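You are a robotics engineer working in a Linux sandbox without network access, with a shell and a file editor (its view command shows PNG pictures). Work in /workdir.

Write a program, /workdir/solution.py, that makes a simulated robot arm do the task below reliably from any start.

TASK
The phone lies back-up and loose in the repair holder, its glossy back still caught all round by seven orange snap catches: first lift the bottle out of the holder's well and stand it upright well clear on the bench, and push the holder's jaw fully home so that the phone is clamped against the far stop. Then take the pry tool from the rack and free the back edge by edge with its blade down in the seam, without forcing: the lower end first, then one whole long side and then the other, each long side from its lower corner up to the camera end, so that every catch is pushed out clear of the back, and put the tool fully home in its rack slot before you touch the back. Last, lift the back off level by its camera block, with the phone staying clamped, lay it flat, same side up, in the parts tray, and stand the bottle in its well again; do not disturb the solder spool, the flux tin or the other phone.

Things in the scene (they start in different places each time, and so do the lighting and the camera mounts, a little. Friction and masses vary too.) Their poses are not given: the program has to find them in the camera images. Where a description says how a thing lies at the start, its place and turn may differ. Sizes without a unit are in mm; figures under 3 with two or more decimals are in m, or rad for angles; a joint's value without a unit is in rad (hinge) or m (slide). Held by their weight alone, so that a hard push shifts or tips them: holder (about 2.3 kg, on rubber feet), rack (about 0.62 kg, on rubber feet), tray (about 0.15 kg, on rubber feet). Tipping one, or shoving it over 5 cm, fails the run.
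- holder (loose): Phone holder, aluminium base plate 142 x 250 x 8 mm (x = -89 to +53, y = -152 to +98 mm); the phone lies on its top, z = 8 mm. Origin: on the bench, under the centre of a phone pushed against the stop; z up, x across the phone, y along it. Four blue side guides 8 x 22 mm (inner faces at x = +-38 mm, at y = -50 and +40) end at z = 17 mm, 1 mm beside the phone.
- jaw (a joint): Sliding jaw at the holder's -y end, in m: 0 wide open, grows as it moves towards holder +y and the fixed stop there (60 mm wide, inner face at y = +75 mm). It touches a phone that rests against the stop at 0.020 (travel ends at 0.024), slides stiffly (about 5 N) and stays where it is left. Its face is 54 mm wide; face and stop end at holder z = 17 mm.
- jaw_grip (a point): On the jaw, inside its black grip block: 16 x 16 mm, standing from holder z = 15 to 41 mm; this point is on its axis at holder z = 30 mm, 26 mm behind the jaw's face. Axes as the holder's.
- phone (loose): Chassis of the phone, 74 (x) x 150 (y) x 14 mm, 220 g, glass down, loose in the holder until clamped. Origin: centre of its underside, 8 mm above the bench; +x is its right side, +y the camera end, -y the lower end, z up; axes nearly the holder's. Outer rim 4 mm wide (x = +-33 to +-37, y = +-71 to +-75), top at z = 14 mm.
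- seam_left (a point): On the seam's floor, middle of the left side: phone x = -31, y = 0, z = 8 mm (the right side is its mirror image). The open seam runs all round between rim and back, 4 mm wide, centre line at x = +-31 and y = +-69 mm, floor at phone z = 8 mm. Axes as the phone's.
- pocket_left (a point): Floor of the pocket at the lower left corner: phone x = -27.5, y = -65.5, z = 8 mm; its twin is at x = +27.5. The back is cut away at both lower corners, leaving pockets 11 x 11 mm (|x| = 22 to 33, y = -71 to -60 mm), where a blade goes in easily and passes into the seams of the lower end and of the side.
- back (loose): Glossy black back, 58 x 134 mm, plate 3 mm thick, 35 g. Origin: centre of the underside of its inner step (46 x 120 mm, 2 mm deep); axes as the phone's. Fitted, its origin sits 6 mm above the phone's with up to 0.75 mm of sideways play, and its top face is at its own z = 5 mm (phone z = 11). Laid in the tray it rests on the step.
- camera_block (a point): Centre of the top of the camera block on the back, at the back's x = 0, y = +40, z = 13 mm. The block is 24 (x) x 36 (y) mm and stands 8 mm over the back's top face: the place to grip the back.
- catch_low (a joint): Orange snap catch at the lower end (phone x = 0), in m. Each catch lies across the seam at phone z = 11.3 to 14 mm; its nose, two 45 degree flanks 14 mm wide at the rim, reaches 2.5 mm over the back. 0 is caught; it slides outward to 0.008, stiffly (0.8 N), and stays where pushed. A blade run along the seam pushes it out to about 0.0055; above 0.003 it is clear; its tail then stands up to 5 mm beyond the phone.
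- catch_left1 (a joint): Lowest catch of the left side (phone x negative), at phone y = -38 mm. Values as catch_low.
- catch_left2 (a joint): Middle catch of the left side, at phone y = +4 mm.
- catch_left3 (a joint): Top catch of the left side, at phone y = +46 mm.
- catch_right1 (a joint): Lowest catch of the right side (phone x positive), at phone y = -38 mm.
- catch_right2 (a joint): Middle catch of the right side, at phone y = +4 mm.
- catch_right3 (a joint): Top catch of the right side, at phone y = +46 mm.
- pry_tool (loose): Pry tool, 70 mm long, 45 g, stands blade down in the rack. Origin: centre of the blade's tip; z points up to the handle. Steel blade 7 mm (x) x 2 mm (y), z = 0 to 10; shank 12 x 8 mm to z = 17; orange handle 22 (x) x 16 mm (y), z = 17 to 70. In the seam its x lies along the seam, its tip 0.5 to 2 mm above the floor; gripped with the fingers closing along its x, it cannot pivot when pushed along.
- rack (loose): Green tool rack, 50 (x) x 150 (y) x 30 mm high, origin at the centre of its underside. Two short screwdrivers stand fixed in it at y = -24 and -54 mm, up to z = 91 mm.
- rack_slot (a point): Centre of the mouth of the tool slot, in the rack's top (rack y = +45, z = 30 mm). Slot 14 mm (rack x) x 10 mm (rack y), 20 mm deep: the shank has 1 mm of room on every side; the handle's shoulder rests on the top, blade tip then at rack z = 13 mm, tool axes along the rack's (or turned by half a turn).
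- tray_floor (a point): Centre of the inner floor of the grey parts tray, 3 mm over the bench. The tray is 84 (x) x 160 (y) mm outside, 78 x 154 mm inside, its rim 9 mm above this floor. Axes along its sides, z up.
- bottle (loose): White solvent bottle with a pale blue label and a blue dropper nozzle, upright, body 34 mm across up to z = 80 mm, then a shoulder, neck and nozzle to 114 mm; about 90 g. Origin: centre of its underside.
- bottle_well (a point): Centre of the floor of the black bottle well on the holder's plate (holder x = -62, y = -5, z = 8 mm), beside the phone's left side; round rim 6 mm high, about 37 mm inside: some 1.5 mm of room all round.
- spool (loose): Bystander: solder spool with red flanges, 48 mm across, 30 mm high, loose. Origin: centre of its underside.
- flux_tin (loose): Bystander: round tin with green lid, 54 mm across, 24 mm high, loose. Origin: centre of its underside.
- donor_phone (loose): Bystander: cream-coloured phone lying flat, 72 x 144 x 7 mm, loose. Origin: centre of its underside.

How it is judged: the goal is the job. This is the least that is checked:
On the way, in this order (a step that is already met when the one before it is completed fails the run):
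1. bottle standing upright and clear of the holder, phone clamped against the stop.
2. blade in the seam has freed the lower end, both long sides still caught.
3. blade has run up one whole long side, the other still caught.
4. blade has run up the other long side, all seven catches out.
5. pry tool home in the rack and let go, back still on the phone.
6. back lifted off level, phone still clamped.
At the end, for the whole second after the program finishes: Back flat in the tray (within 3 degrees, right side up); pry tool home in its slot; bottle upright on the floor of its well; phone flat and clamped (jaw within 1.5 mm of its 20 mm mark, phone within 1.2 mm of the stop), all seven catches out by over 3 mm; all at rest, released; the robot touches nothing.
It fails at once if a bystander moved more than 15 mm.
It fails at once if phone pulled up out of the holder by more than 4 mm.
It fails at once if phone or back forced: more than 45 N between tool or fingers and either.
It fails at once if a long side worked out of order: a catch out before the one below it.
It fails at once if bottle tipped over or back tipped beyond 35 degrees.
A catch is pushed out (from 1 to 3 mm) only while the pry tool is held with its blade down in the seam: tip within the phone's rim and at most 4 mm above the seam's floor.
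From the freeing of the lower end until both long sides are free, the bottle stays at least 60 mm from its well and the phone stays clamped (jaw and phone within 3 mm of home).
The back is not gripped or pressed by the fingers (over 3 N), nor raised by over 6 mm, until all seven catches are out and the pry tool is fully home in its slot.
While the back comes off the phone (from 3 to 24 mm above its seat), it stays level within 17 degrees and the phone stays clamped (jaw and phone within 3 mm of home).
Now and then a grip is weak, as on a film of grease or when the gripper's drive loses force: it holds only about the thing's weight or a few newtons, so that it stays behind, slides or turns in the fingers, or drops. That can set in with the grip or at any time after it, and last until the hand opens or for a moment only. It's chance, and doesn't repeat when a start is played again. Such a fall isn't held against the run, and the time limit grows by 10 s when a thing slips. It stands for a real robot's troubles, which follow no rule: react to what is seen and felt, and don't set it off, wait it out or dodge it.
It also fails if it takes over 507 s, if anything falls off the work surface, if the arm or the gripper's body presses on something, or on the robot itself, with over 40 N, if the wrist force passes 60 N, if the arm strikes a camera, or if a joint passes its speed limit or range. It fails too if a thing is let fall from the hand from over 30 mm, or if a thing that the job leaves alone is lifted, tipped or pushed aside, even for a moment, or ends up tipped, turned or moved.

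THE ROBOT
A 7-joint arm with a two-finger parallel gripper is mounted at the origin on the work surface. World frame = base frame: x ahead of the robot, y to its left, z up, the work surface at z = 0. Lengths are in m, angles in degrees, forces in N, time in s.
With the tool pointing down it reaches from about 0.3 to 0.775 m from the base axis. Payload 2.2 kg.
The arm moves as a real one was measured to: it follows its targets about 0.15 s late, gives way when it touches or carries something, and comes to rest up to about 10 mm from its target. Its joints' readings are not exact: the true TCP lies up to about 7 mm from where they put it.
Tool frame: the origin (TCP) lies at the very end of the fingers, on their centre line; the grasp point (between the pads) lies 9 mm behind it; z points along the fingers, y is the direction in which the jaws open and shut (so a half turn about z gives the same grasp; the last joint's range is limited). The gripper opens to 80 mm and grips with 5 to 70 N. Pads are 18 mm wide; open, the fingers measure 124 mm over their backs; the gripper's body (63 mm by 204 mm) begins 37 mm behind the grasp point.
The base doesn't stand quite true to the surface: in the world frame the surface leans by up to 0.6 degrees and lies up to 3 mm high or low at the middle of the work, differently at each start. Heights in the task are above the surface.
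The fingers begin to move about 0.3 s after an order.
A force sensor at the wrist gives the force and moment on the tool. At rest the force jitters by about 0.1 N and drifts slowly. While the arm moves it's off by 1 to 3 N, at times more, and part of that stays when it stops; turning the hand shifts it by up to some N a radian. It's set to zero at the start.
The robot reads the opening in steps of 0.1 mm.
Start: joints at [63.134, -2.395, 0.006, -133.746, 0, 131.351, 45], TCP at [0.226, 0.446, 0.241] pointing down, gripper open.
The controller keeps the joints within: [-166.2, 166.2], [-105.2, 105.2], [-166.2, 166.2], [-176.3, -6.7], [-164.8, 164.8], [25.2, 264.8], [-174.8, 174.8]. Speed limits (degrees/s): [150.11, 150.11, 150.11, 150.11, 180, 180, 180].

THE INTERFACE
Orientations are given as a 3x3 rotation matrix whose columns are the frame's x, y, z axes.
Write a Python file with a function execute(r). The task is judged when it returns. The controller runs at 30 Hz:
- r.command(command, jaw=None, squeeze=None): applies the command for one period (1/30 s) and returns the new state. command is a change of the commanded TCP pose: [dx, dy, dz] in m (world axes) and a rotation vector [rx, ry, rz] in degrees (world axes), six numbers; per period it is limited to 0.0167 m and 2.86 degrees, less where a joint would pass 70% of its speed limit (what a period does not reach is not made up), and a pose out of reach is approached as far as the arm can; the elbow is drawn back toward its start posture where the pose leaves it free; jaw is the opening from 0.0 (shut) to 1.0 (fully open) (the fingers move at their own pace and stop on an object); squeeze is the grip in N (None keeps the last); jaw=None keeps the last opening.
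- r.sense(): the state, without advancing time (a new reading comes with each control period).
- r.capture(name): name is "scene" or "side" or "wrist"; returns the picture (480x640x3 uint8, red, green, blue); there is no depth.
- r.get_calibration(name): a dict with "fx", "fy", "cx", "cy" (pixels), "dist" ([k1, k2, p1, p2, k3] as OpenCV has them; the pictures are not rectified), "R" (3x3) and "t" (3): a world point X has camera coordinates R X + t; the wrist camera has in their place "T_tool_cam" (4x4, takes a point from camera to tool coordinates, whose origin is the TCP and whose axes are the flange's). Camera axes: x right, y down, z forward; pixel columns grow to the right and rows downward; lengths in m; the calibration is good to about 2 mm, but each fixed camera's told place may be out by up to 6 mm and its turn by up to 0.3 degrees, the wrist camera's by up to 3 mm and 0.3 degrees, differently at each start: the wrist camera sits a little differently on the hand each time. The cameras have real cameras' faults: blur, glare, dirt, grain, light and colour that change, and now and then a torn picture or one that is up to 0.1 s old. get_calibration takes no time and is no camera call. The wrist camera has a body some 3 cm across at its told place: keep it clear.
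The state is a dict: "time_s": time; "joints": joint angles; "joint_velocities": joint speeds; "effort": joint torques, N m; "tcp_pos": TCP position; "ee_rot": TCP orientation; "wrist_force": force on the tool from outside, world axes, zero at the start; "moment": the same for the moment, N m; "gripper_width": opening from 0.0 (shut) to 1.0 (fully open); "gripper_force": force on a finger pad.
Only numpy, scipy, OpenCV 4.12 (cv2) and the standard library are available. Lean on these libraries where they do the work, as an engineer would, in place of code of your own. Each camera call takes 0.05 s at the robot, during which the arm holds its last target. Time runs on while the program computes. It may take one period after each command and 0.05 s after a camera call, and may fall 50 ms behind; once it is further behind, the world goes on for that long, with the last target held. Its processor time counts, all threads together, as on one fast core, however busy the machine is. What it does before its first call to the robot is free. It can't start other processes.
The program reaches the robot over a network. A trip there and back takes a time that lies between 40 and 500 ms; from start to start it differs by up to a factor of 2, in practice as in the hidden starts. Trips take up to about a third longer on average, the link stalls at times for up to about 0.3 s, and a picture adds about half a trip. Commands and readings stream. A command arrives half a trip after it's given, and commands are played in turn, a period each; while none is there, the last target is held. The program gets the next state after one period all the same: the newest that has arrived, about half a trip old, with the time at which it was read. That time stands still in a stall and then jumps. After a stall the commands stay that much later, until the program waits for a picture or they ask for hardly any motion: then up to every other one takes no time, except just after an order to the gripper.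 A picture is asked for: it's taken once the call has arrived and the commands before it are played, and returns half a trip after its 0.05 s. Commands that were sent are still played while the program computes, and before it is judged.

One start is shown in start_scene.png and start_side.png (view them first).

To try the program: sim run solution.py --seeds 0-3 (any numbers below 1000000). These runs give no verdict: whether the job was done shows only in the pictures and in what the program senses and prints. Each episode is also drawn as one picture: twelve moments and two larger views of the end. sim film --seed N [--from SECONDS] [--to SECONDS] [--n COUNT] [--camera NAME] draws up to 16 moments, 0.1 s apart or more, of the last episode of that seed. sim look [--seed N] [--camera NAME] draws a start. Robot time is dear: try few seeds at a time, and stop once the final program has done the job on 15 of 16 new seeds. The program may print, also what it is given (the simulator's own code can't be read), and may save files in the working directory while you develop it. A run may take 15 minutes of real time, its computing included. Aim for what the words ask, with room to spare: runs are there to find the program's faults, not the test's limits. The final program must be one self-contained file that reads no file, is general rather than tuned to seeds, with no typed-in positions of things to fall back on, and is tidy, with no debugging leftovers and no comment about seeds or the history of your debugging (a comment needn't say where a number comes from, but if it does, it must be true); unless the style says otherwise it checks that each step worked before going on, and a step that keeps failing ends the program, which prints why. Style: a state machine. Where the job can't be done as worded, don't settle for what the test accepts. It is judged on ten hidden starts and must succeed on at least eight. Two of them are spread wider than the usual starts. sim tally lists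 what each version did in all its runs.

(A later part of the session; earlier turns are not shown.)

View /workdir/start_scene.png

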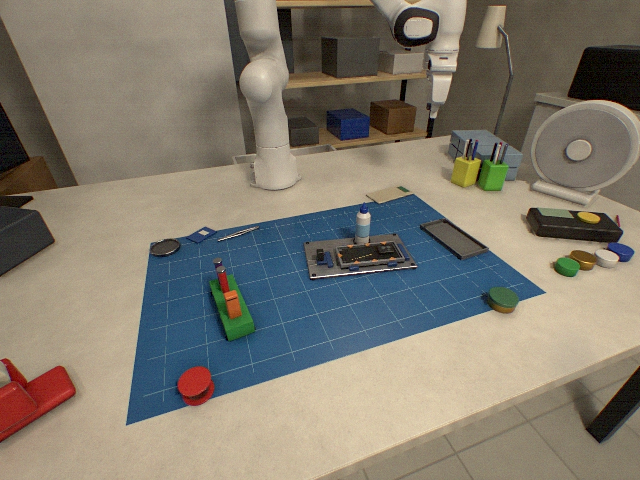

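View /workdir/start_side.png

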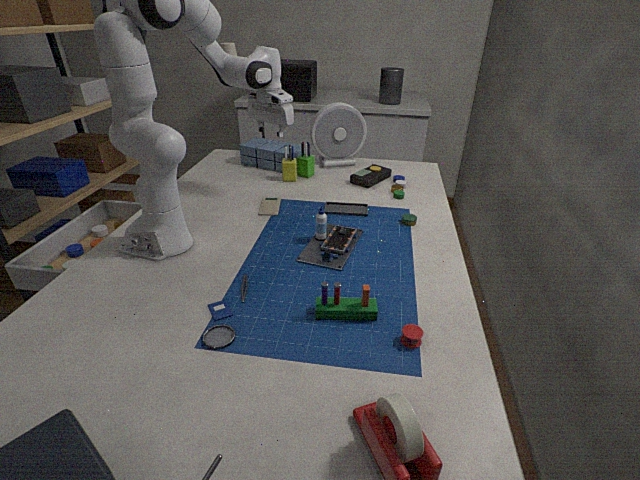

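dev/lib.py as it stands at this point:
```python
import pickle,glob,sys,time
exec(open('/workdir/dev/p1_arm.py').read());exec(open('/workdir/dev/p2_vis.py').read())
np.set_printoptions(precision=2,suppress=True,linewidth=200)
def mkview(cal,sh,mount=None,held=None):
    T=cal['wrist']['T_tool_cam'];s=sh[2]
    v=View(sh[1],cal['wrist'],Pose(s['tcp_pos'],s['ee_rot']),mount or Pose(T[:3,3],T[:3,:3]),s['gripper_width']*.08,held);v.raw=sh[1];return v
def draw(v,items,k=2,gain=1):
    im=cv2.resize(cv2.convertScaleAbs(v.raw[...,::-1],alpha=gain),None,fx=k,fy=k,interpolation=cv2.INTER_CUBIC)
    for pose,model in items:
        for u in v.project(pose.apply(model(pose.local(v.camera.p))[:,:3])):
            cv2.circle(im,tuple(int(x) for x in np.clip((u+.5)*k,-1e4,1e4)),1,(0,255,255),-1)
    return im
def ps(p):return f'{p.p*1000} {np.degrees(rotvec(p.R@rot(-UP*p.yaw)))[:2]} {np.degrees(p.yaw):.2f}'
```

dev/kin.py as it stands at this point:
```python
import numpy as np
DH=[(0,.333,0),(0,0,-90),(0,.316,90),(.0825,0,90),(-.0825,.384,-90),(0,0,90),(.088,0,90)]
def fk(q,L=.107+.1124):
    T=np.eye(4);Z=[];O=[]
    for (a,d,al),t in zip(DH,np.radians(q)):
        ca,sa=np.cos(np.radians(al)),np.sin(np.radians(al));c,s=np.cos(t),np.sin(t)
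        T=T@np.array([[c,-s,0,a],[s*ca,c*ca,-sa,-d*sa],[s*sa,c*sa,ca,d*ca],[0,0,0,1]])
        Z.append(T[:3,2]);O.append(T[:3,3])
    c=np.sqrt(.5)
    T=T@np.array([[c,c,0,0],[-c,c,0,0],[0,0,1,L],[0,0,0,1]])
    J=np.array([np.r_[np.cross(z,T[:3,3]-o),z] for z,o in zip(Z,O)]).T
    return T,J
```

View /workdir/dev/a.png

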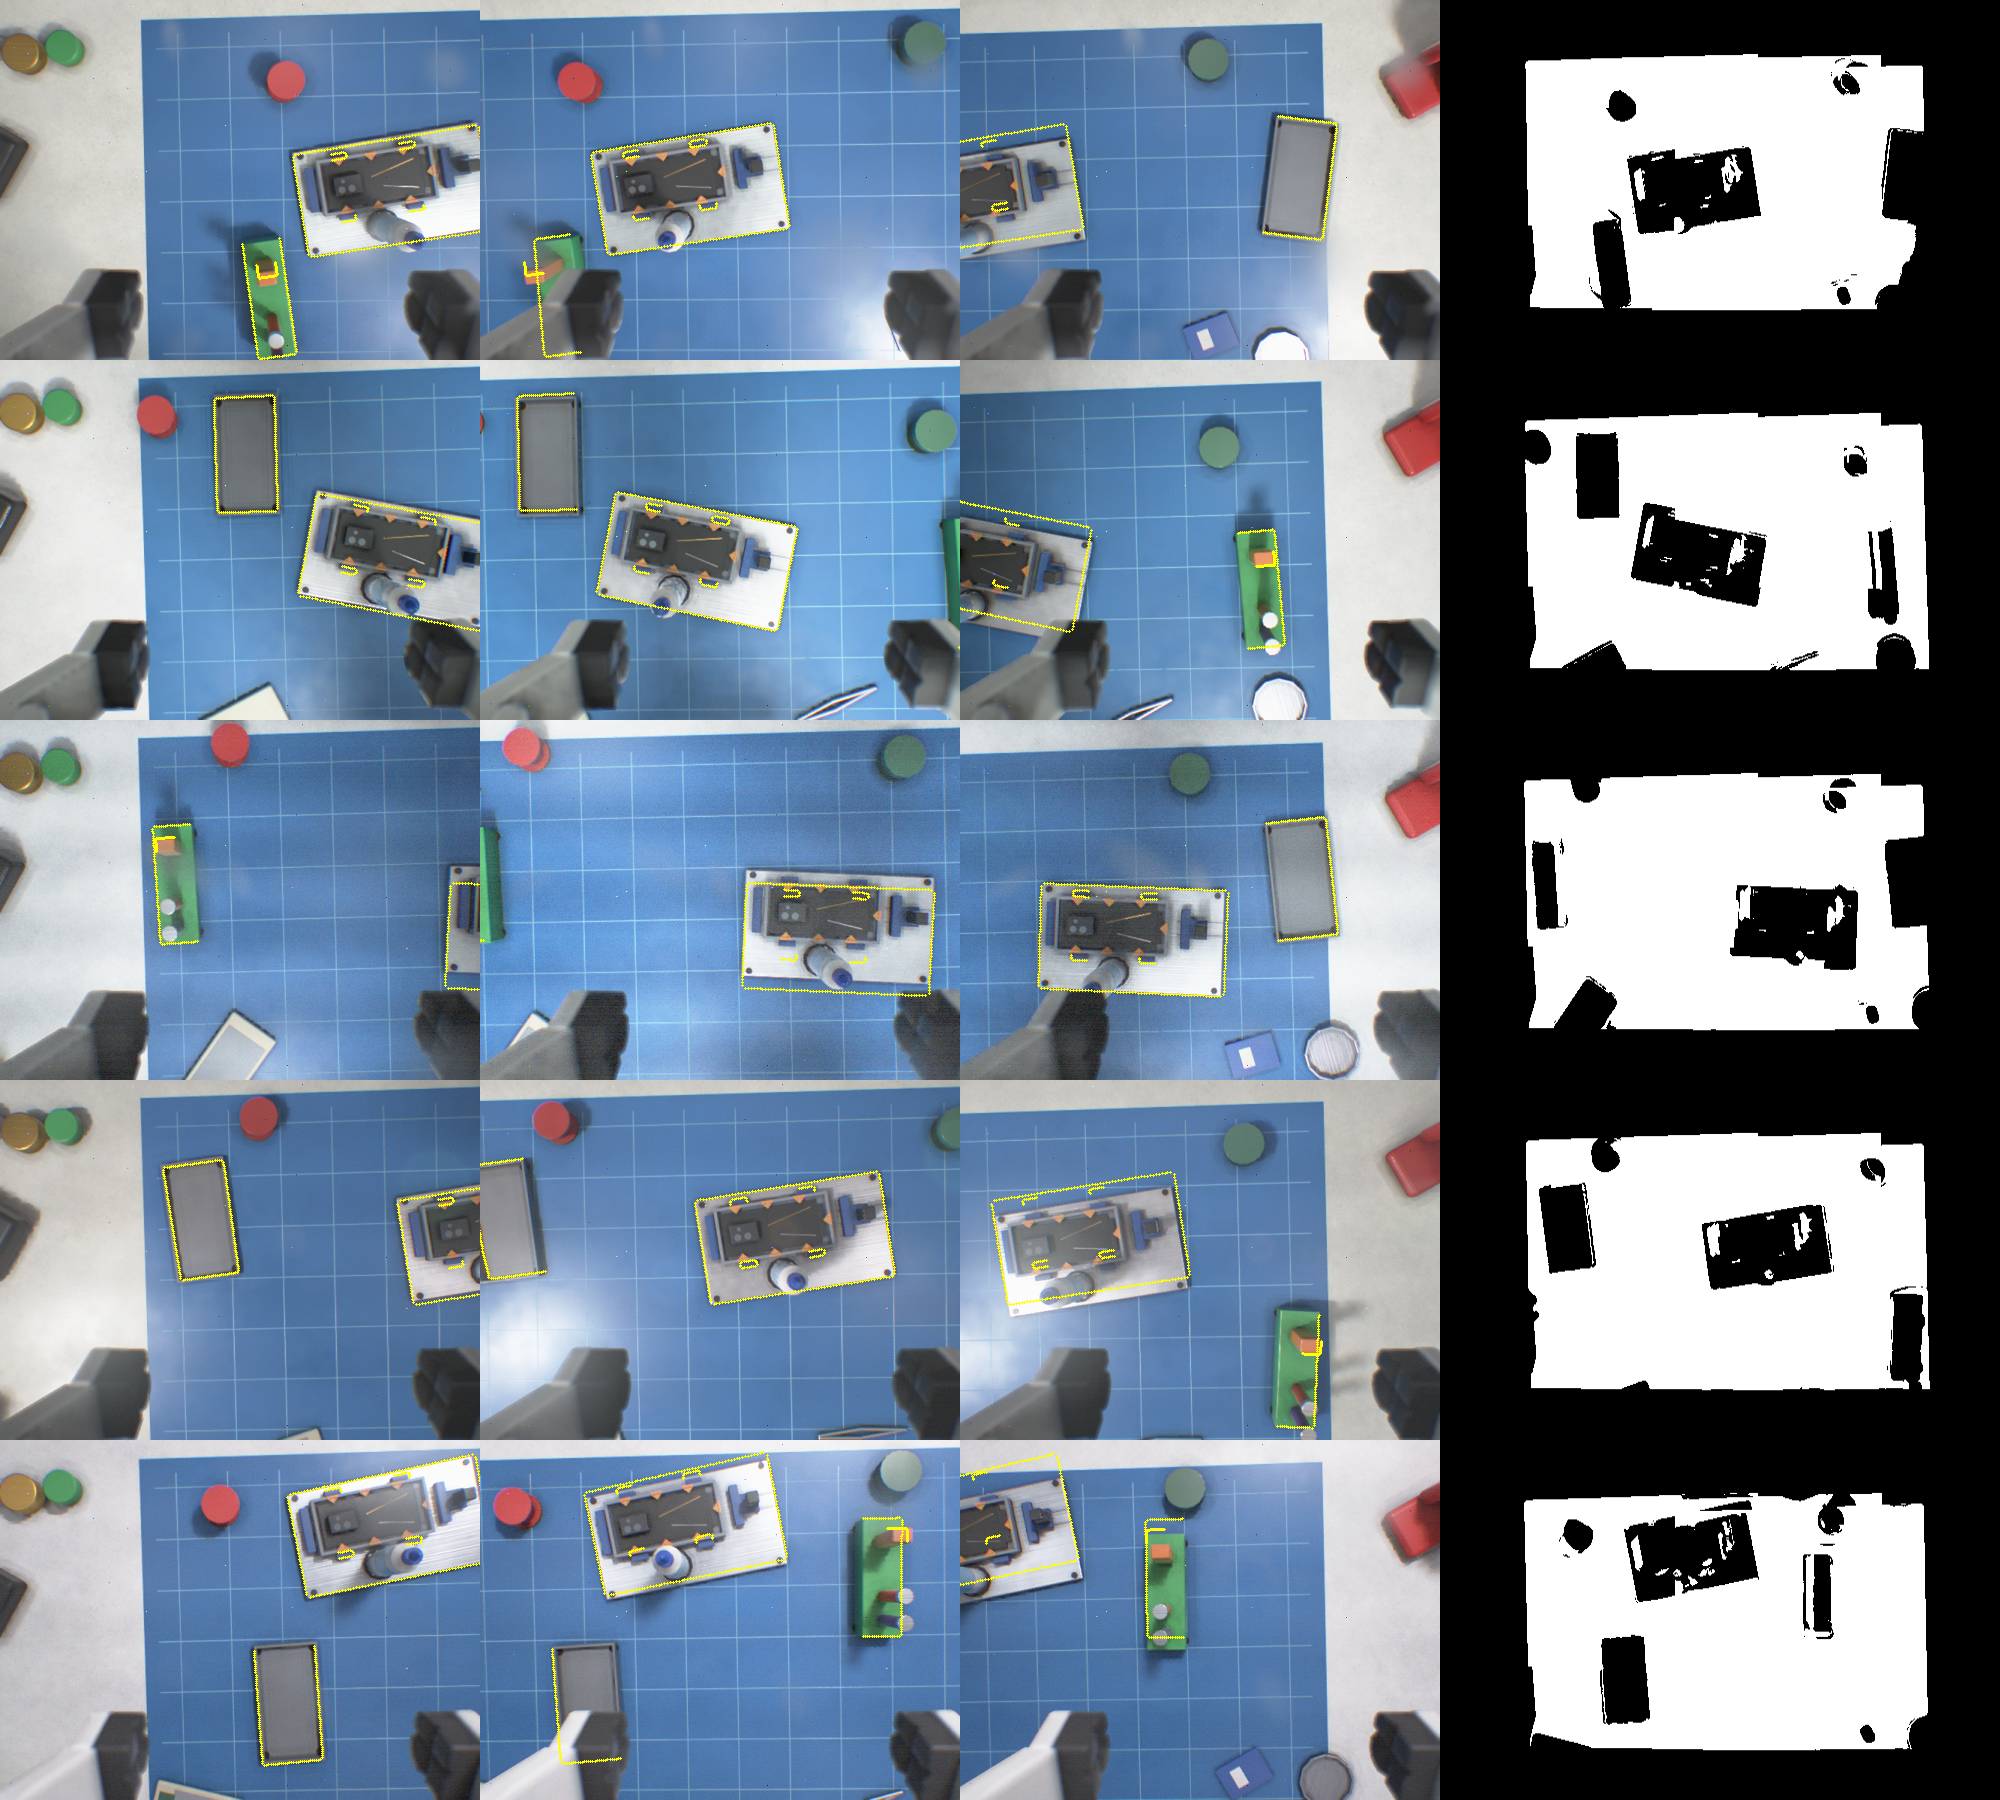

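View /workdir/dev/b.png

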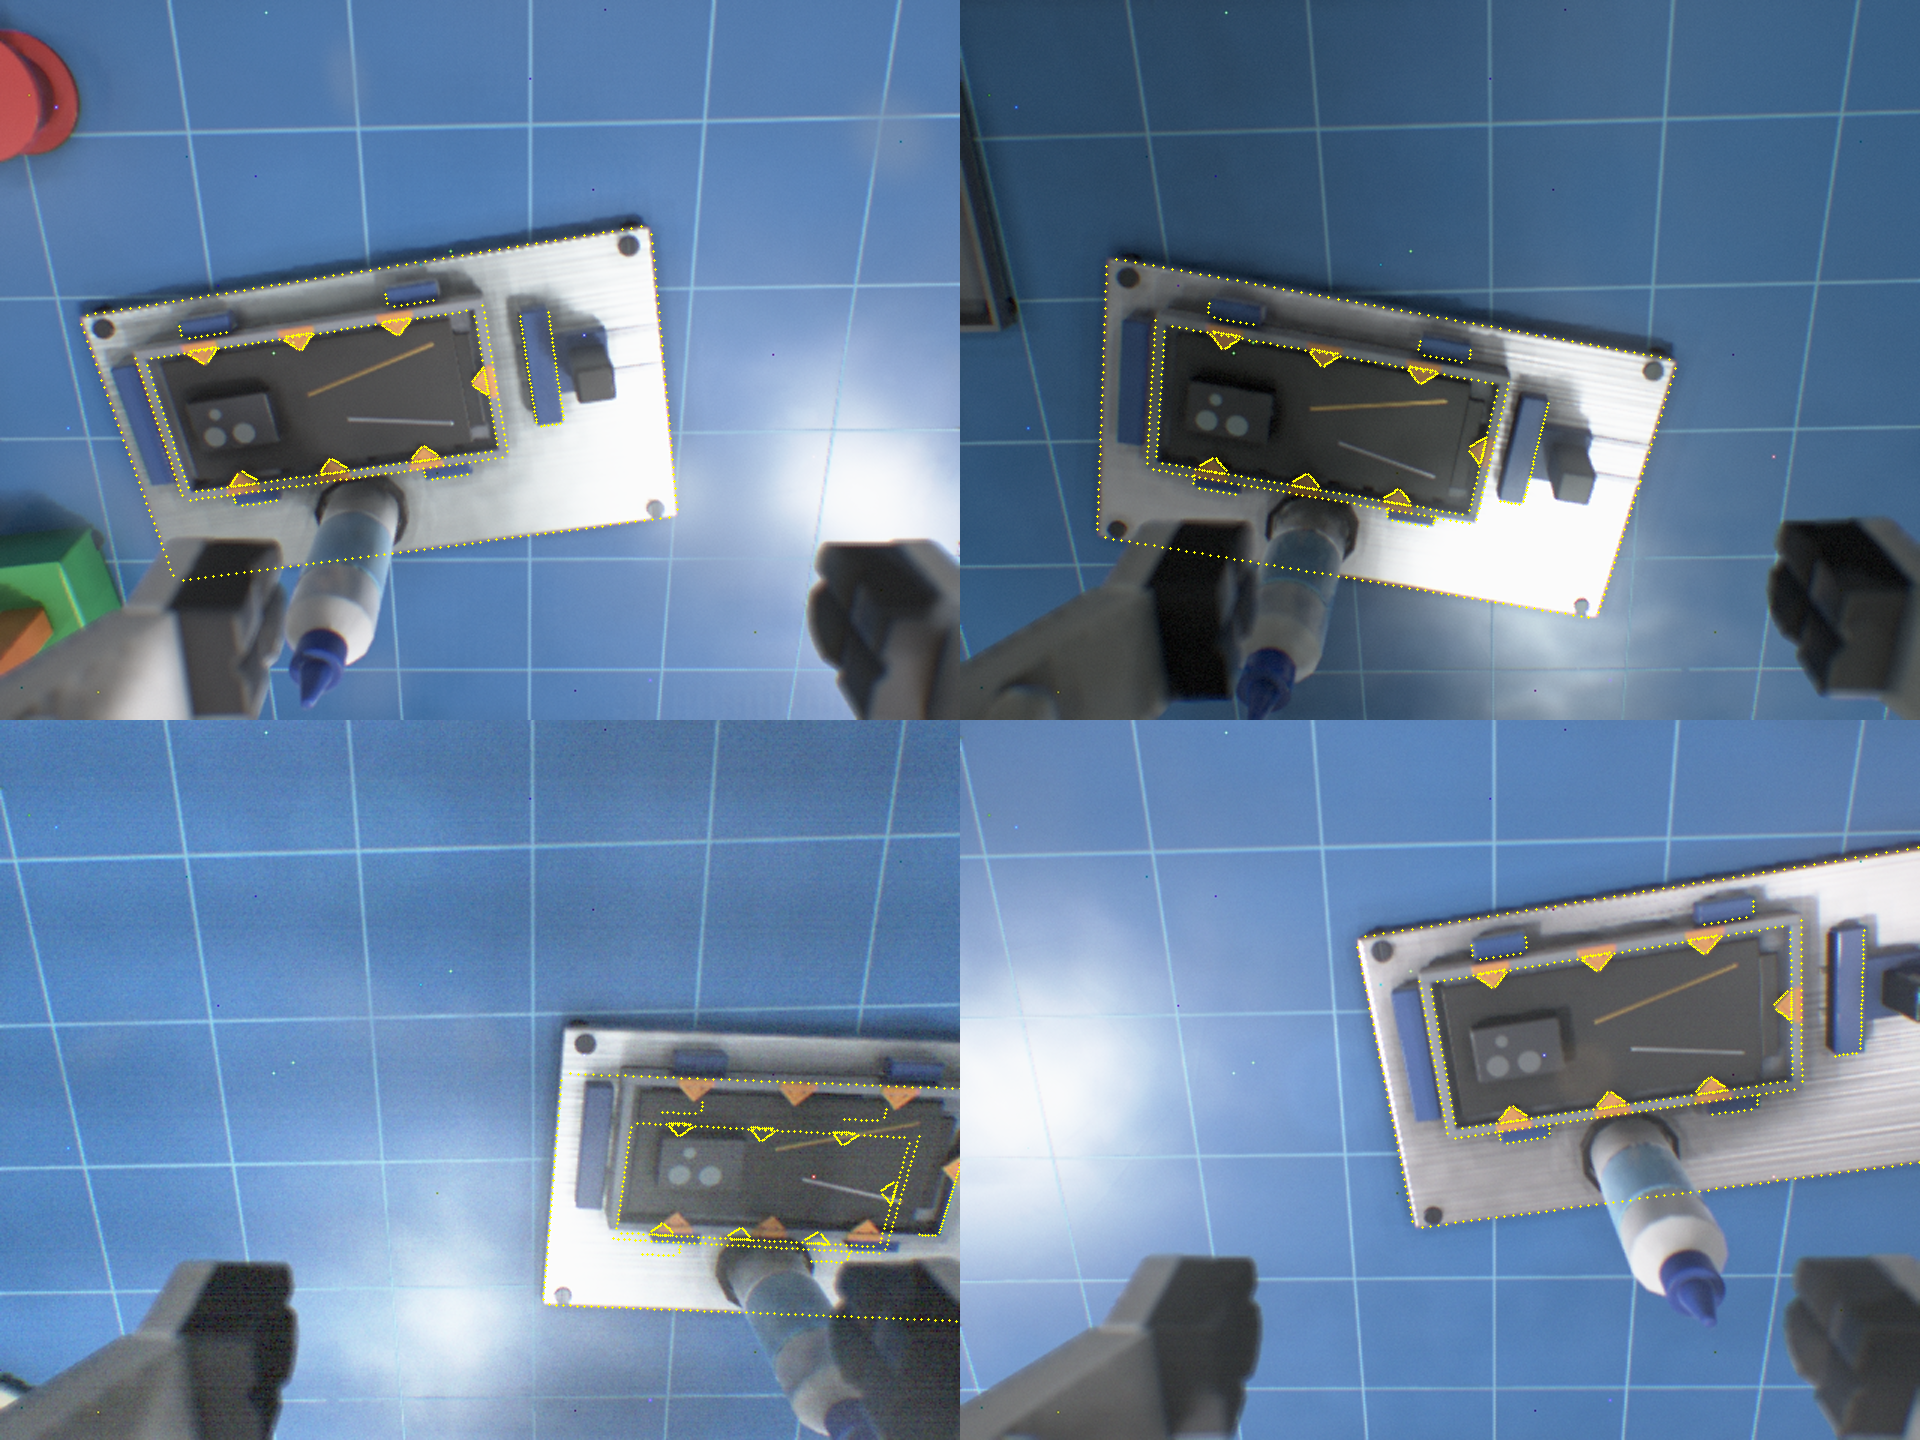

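```bash
cd /workdir && cat > dev/t2.py <<'E'
from lib import *
from kin import fk
data=[]
for fn in sorted(glob.glob('dev/d/e3_*'))+['dev/d/e2.pkl']:
    cal,log,shots=pickle.load(open(fn,'rb'));shots=[s for s in shots if s[0]=='wrist'];V=[mkview(cal,s) for s in shots]
    print(fn);D=[]
    for v,s in zip(V,shots):
        h=BenchMap([v]).find_holder()
        h,q=fit([v],h,holder_outline,(8,8,5,.1,.1,3),(14,10,6));h,q=fit([v],h,holder_outline,(8,8,5,2,2,3),(5,3,2))
        f=find_edges(v,h,holder_outline(h.local(v.camera.p)),2)
        print(ps(h),round(q,2),len(f[0]),'|',s[2]['joints'],abs(s[2]['joint_velocities']).max().round(1))
        if q>.75 and len(f[0])>150:D.append((v,s[2],f,h))
    data.append(D)
pickle.dump([[(d[0].mount.p,d[0].mount.R,d[1],d[2],d[3].p,d[3].R) for d in D] for D in data],open('dev/d/ba.pkl','wb'))
E
python3 dev/t2.py
```

```text
dev/d/e3_027f.pkl
[545.41  79.14  10.08] [-2.16  0.13] 9.22 0.94 209 | [  35.93   -5.1    -8.21 -118.02  -12.9   129.27   79.53] 1.4
[541.87  77.78   3.54] [-1.92 -0.09] 9.05 0.96 245 | [  16.63  -16.95  -15.42 -130.67   -6.84  133.29   49.94] 1.6
[523.31  81.19  -8.18] [-1.79 -0.13] 9.42 1.0 145 | [  -3.97   -5.64  -22.75 -118.3     8.43  129.78   13.6 ] 2.3
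[535.85  82.9    0.66] [-1.09  0.06] 9.69 0.89 199 | [   1.94   15.47   -1.76 -113.5     0.69  129.01   44.67] 0.2
[537.3   82.92   1.6 ] [-1.14 -0.14] 9.75 0.91 200 | [   0.66   15.01   -0.69 -113.85    0.26  129.14   44.82] 0.1
[535.78  83.73   0.17] [-1.27 -0.13] 9.96 0.93 147 | [   4.36   15.34   -4.47 -113.74    1.63  129.27  112.76] 0.2
dev/d/e3_248c.pkl
[541.44  64.66  10.47] [0.26 0.3 ] -10.58 0.98 180 | [  36.11   -5.31   -8.58 -118.29  -12.72  129.32   79.32] 4.5
[536.31  61.62   3.99] [-1.64  0.5 ] -10.96 0.96 256 | [  16.77  -16.86  -15.53 -130.63   -6.95  133.31   49.95] 2.7
[515.69  64.3   -8.16] [-3.36  1.53] -10.34 0.96 109 | [  -4.02   -5.67  -22.67 -118.37    8.41  129.85   13.68] 3.0
[529.05  67.21   2.47] [-1.22  0.11] -10.34 0.92 218 | [   1.93   15.33   -1.73 -113.61    0.64  129.05   44.79] 1.6
[530.16  67.24   1.39] [-1.23  0.12] -10.36 0.92 218 | [   0.56   15.09   -0.6  -113.82    0.24  129.26   44.81] 0.0
[529.28  67.08   0.92] [-0.98 -0.14] -10.35 0.88 165 | [   4.28   15.09   -4.36 -113.98    1.53  129.19  112.77] 0.2
dev/d/e3_3d26.pkl
[619.73 518.94   5.73] [-0.07  0.19] 91.85 0.04 217 | [  36.16   -5.27   -8.62 -118.25  -12.72  129.28   79.32] 4.6
[ 526.19 -122.94   12.96] [-0.94  0.01] -2.44 0.98 228 | [  16.86  -16.94  -15.62 -130.67   -6.95  133.36   50.05] 3.0
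[ 508.01 -120.43    1.77] [-1.36  0.95] -2.33 1.0 218 | [  -4.04   -5.69  -22.64 -118.36    8.46  129.81   13.61] 3.3
[ 521.48 -119.75    8.44] [-0.45  0.65] -1.99 0.92 137 | [   1.9    15.1    -1.71 -113.76    0.63  129.05   44.78] 2.6
[ 523.12 -119.75    6.31] [-0.49  0.77] -1.96 0.91 139 | [   0.39   15.03   -0.36 -113.95    0.15  129.37   44.88] 0.1
[ 521.89 -118.29    6.42] [-1.69  0.74] -1.75 0.93 100 | [   4.25   15.08   -4.36 -113.9     1.53  128.98  112.77] 0.2
dev/d/e3_4bfc.pkl
[588.48 -38.41 -51.06] [ 0.4  -1.22] -178.49 0.53 215 | [  36.13   -5.27   -8.61 -118.25  -12.72  129.31   79.32] 4.7
[585.28 -62.47   6.6 ] [-2.27 -0.72] 8.96 0.98 256 | [  16.82  -16.91  -15.58 -130.64   -6.94  133.36   50.05] 2.8
[567.02 -59.73  -5.84] [-1.32  1.21] 9.28 0.98 250 | [  -4.05   -5.66  -22.64 -118.35    8.47  129.82   13.6 ] 3.0
[579.33 -57.45   4.18] [-1.15 -0.29] 9.40 0.89 197 | [   1.91   15.16   -1.71 -113.71    0.64  129.04   44.77] 2.3
[580.91 -57.48   2.36] [-1.17 -0.25] 9.41 0.89 199 | [   0.37   15.07   -0.38 -113.89    0.17  129.28   44.89] 0.1
[578.26 -56.66   1.6 ] [-1.42  0.11] 9.63 0.87 153 | [   4.27   15.06   -4.37 -113.96    1.53  129.11  112.77] 0.2
dev/d/e3_7c01.pkl
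[680.85  84.86  11.  ] [-0.82 -1.95] 11.69 0.95 221 | [  35.99   -5.41   -8.45 -118.36  -12.74  129.48   79.32] 4.1
[676.08  82.01   4.67] [-2.01  0.95] 11.24 0.98 242 | [  16.64  -16.82  -15.39 -130.57   -6.93  133.3    50.03] 1.5
[658.37  88.8  -12.13] [-0.79 -0.06] 11.87 0.94 136 | [  -3.99   -5.62  -22.7  -118.24    8.37  129.83   13.66] 1.8
[669.99  88.26   1.77] [-0.85 -0.74] 11.85 0.88 142 | [   1.95   15.54   -1.76 -113.4     0.69  129.01   44.68] 0.1
[669.91  88.36   1.79] [-0.86 -0.77] 11.87 0.91 140 | [   0.67   15.04   -0.75 -113.97    0.27  129.22   44.82] 0.1
[669.2   90.03   1.79] [-0.82 -0.46] 11.98 0.91 218 | [   4.34   15.05   -4.44 -113.96    1.6   129.24  112.74] 0.2
dev/d/e2.pkl
[609.22  80.6    0.89] [-0.7   0.01] 14.34 0.91 256 | [  16.95   16.81  -15.13 -109.37    5.62  126.52   43.53] 2.1
[608.12  81.15   0.56] [-0.8   0.04] 14.65 0.89 227 | [   8.36   24.36   -5.78 -111.26    3.81  134.4    31.26] 0.6
[609.13  82.31   0.47] [-0.33  0.37] 14.59 0.9 162 | [   8.6    24.31  -10.94 -112.37    6.3   134.62  113.58] 1.6
[607.63  81.34   0.73] [-0.76 -0.17] 14.81 0.82 161 | [  -2.72   31.56    5.87 -107.63   -4.6   138.02   36.59] 0.2
```

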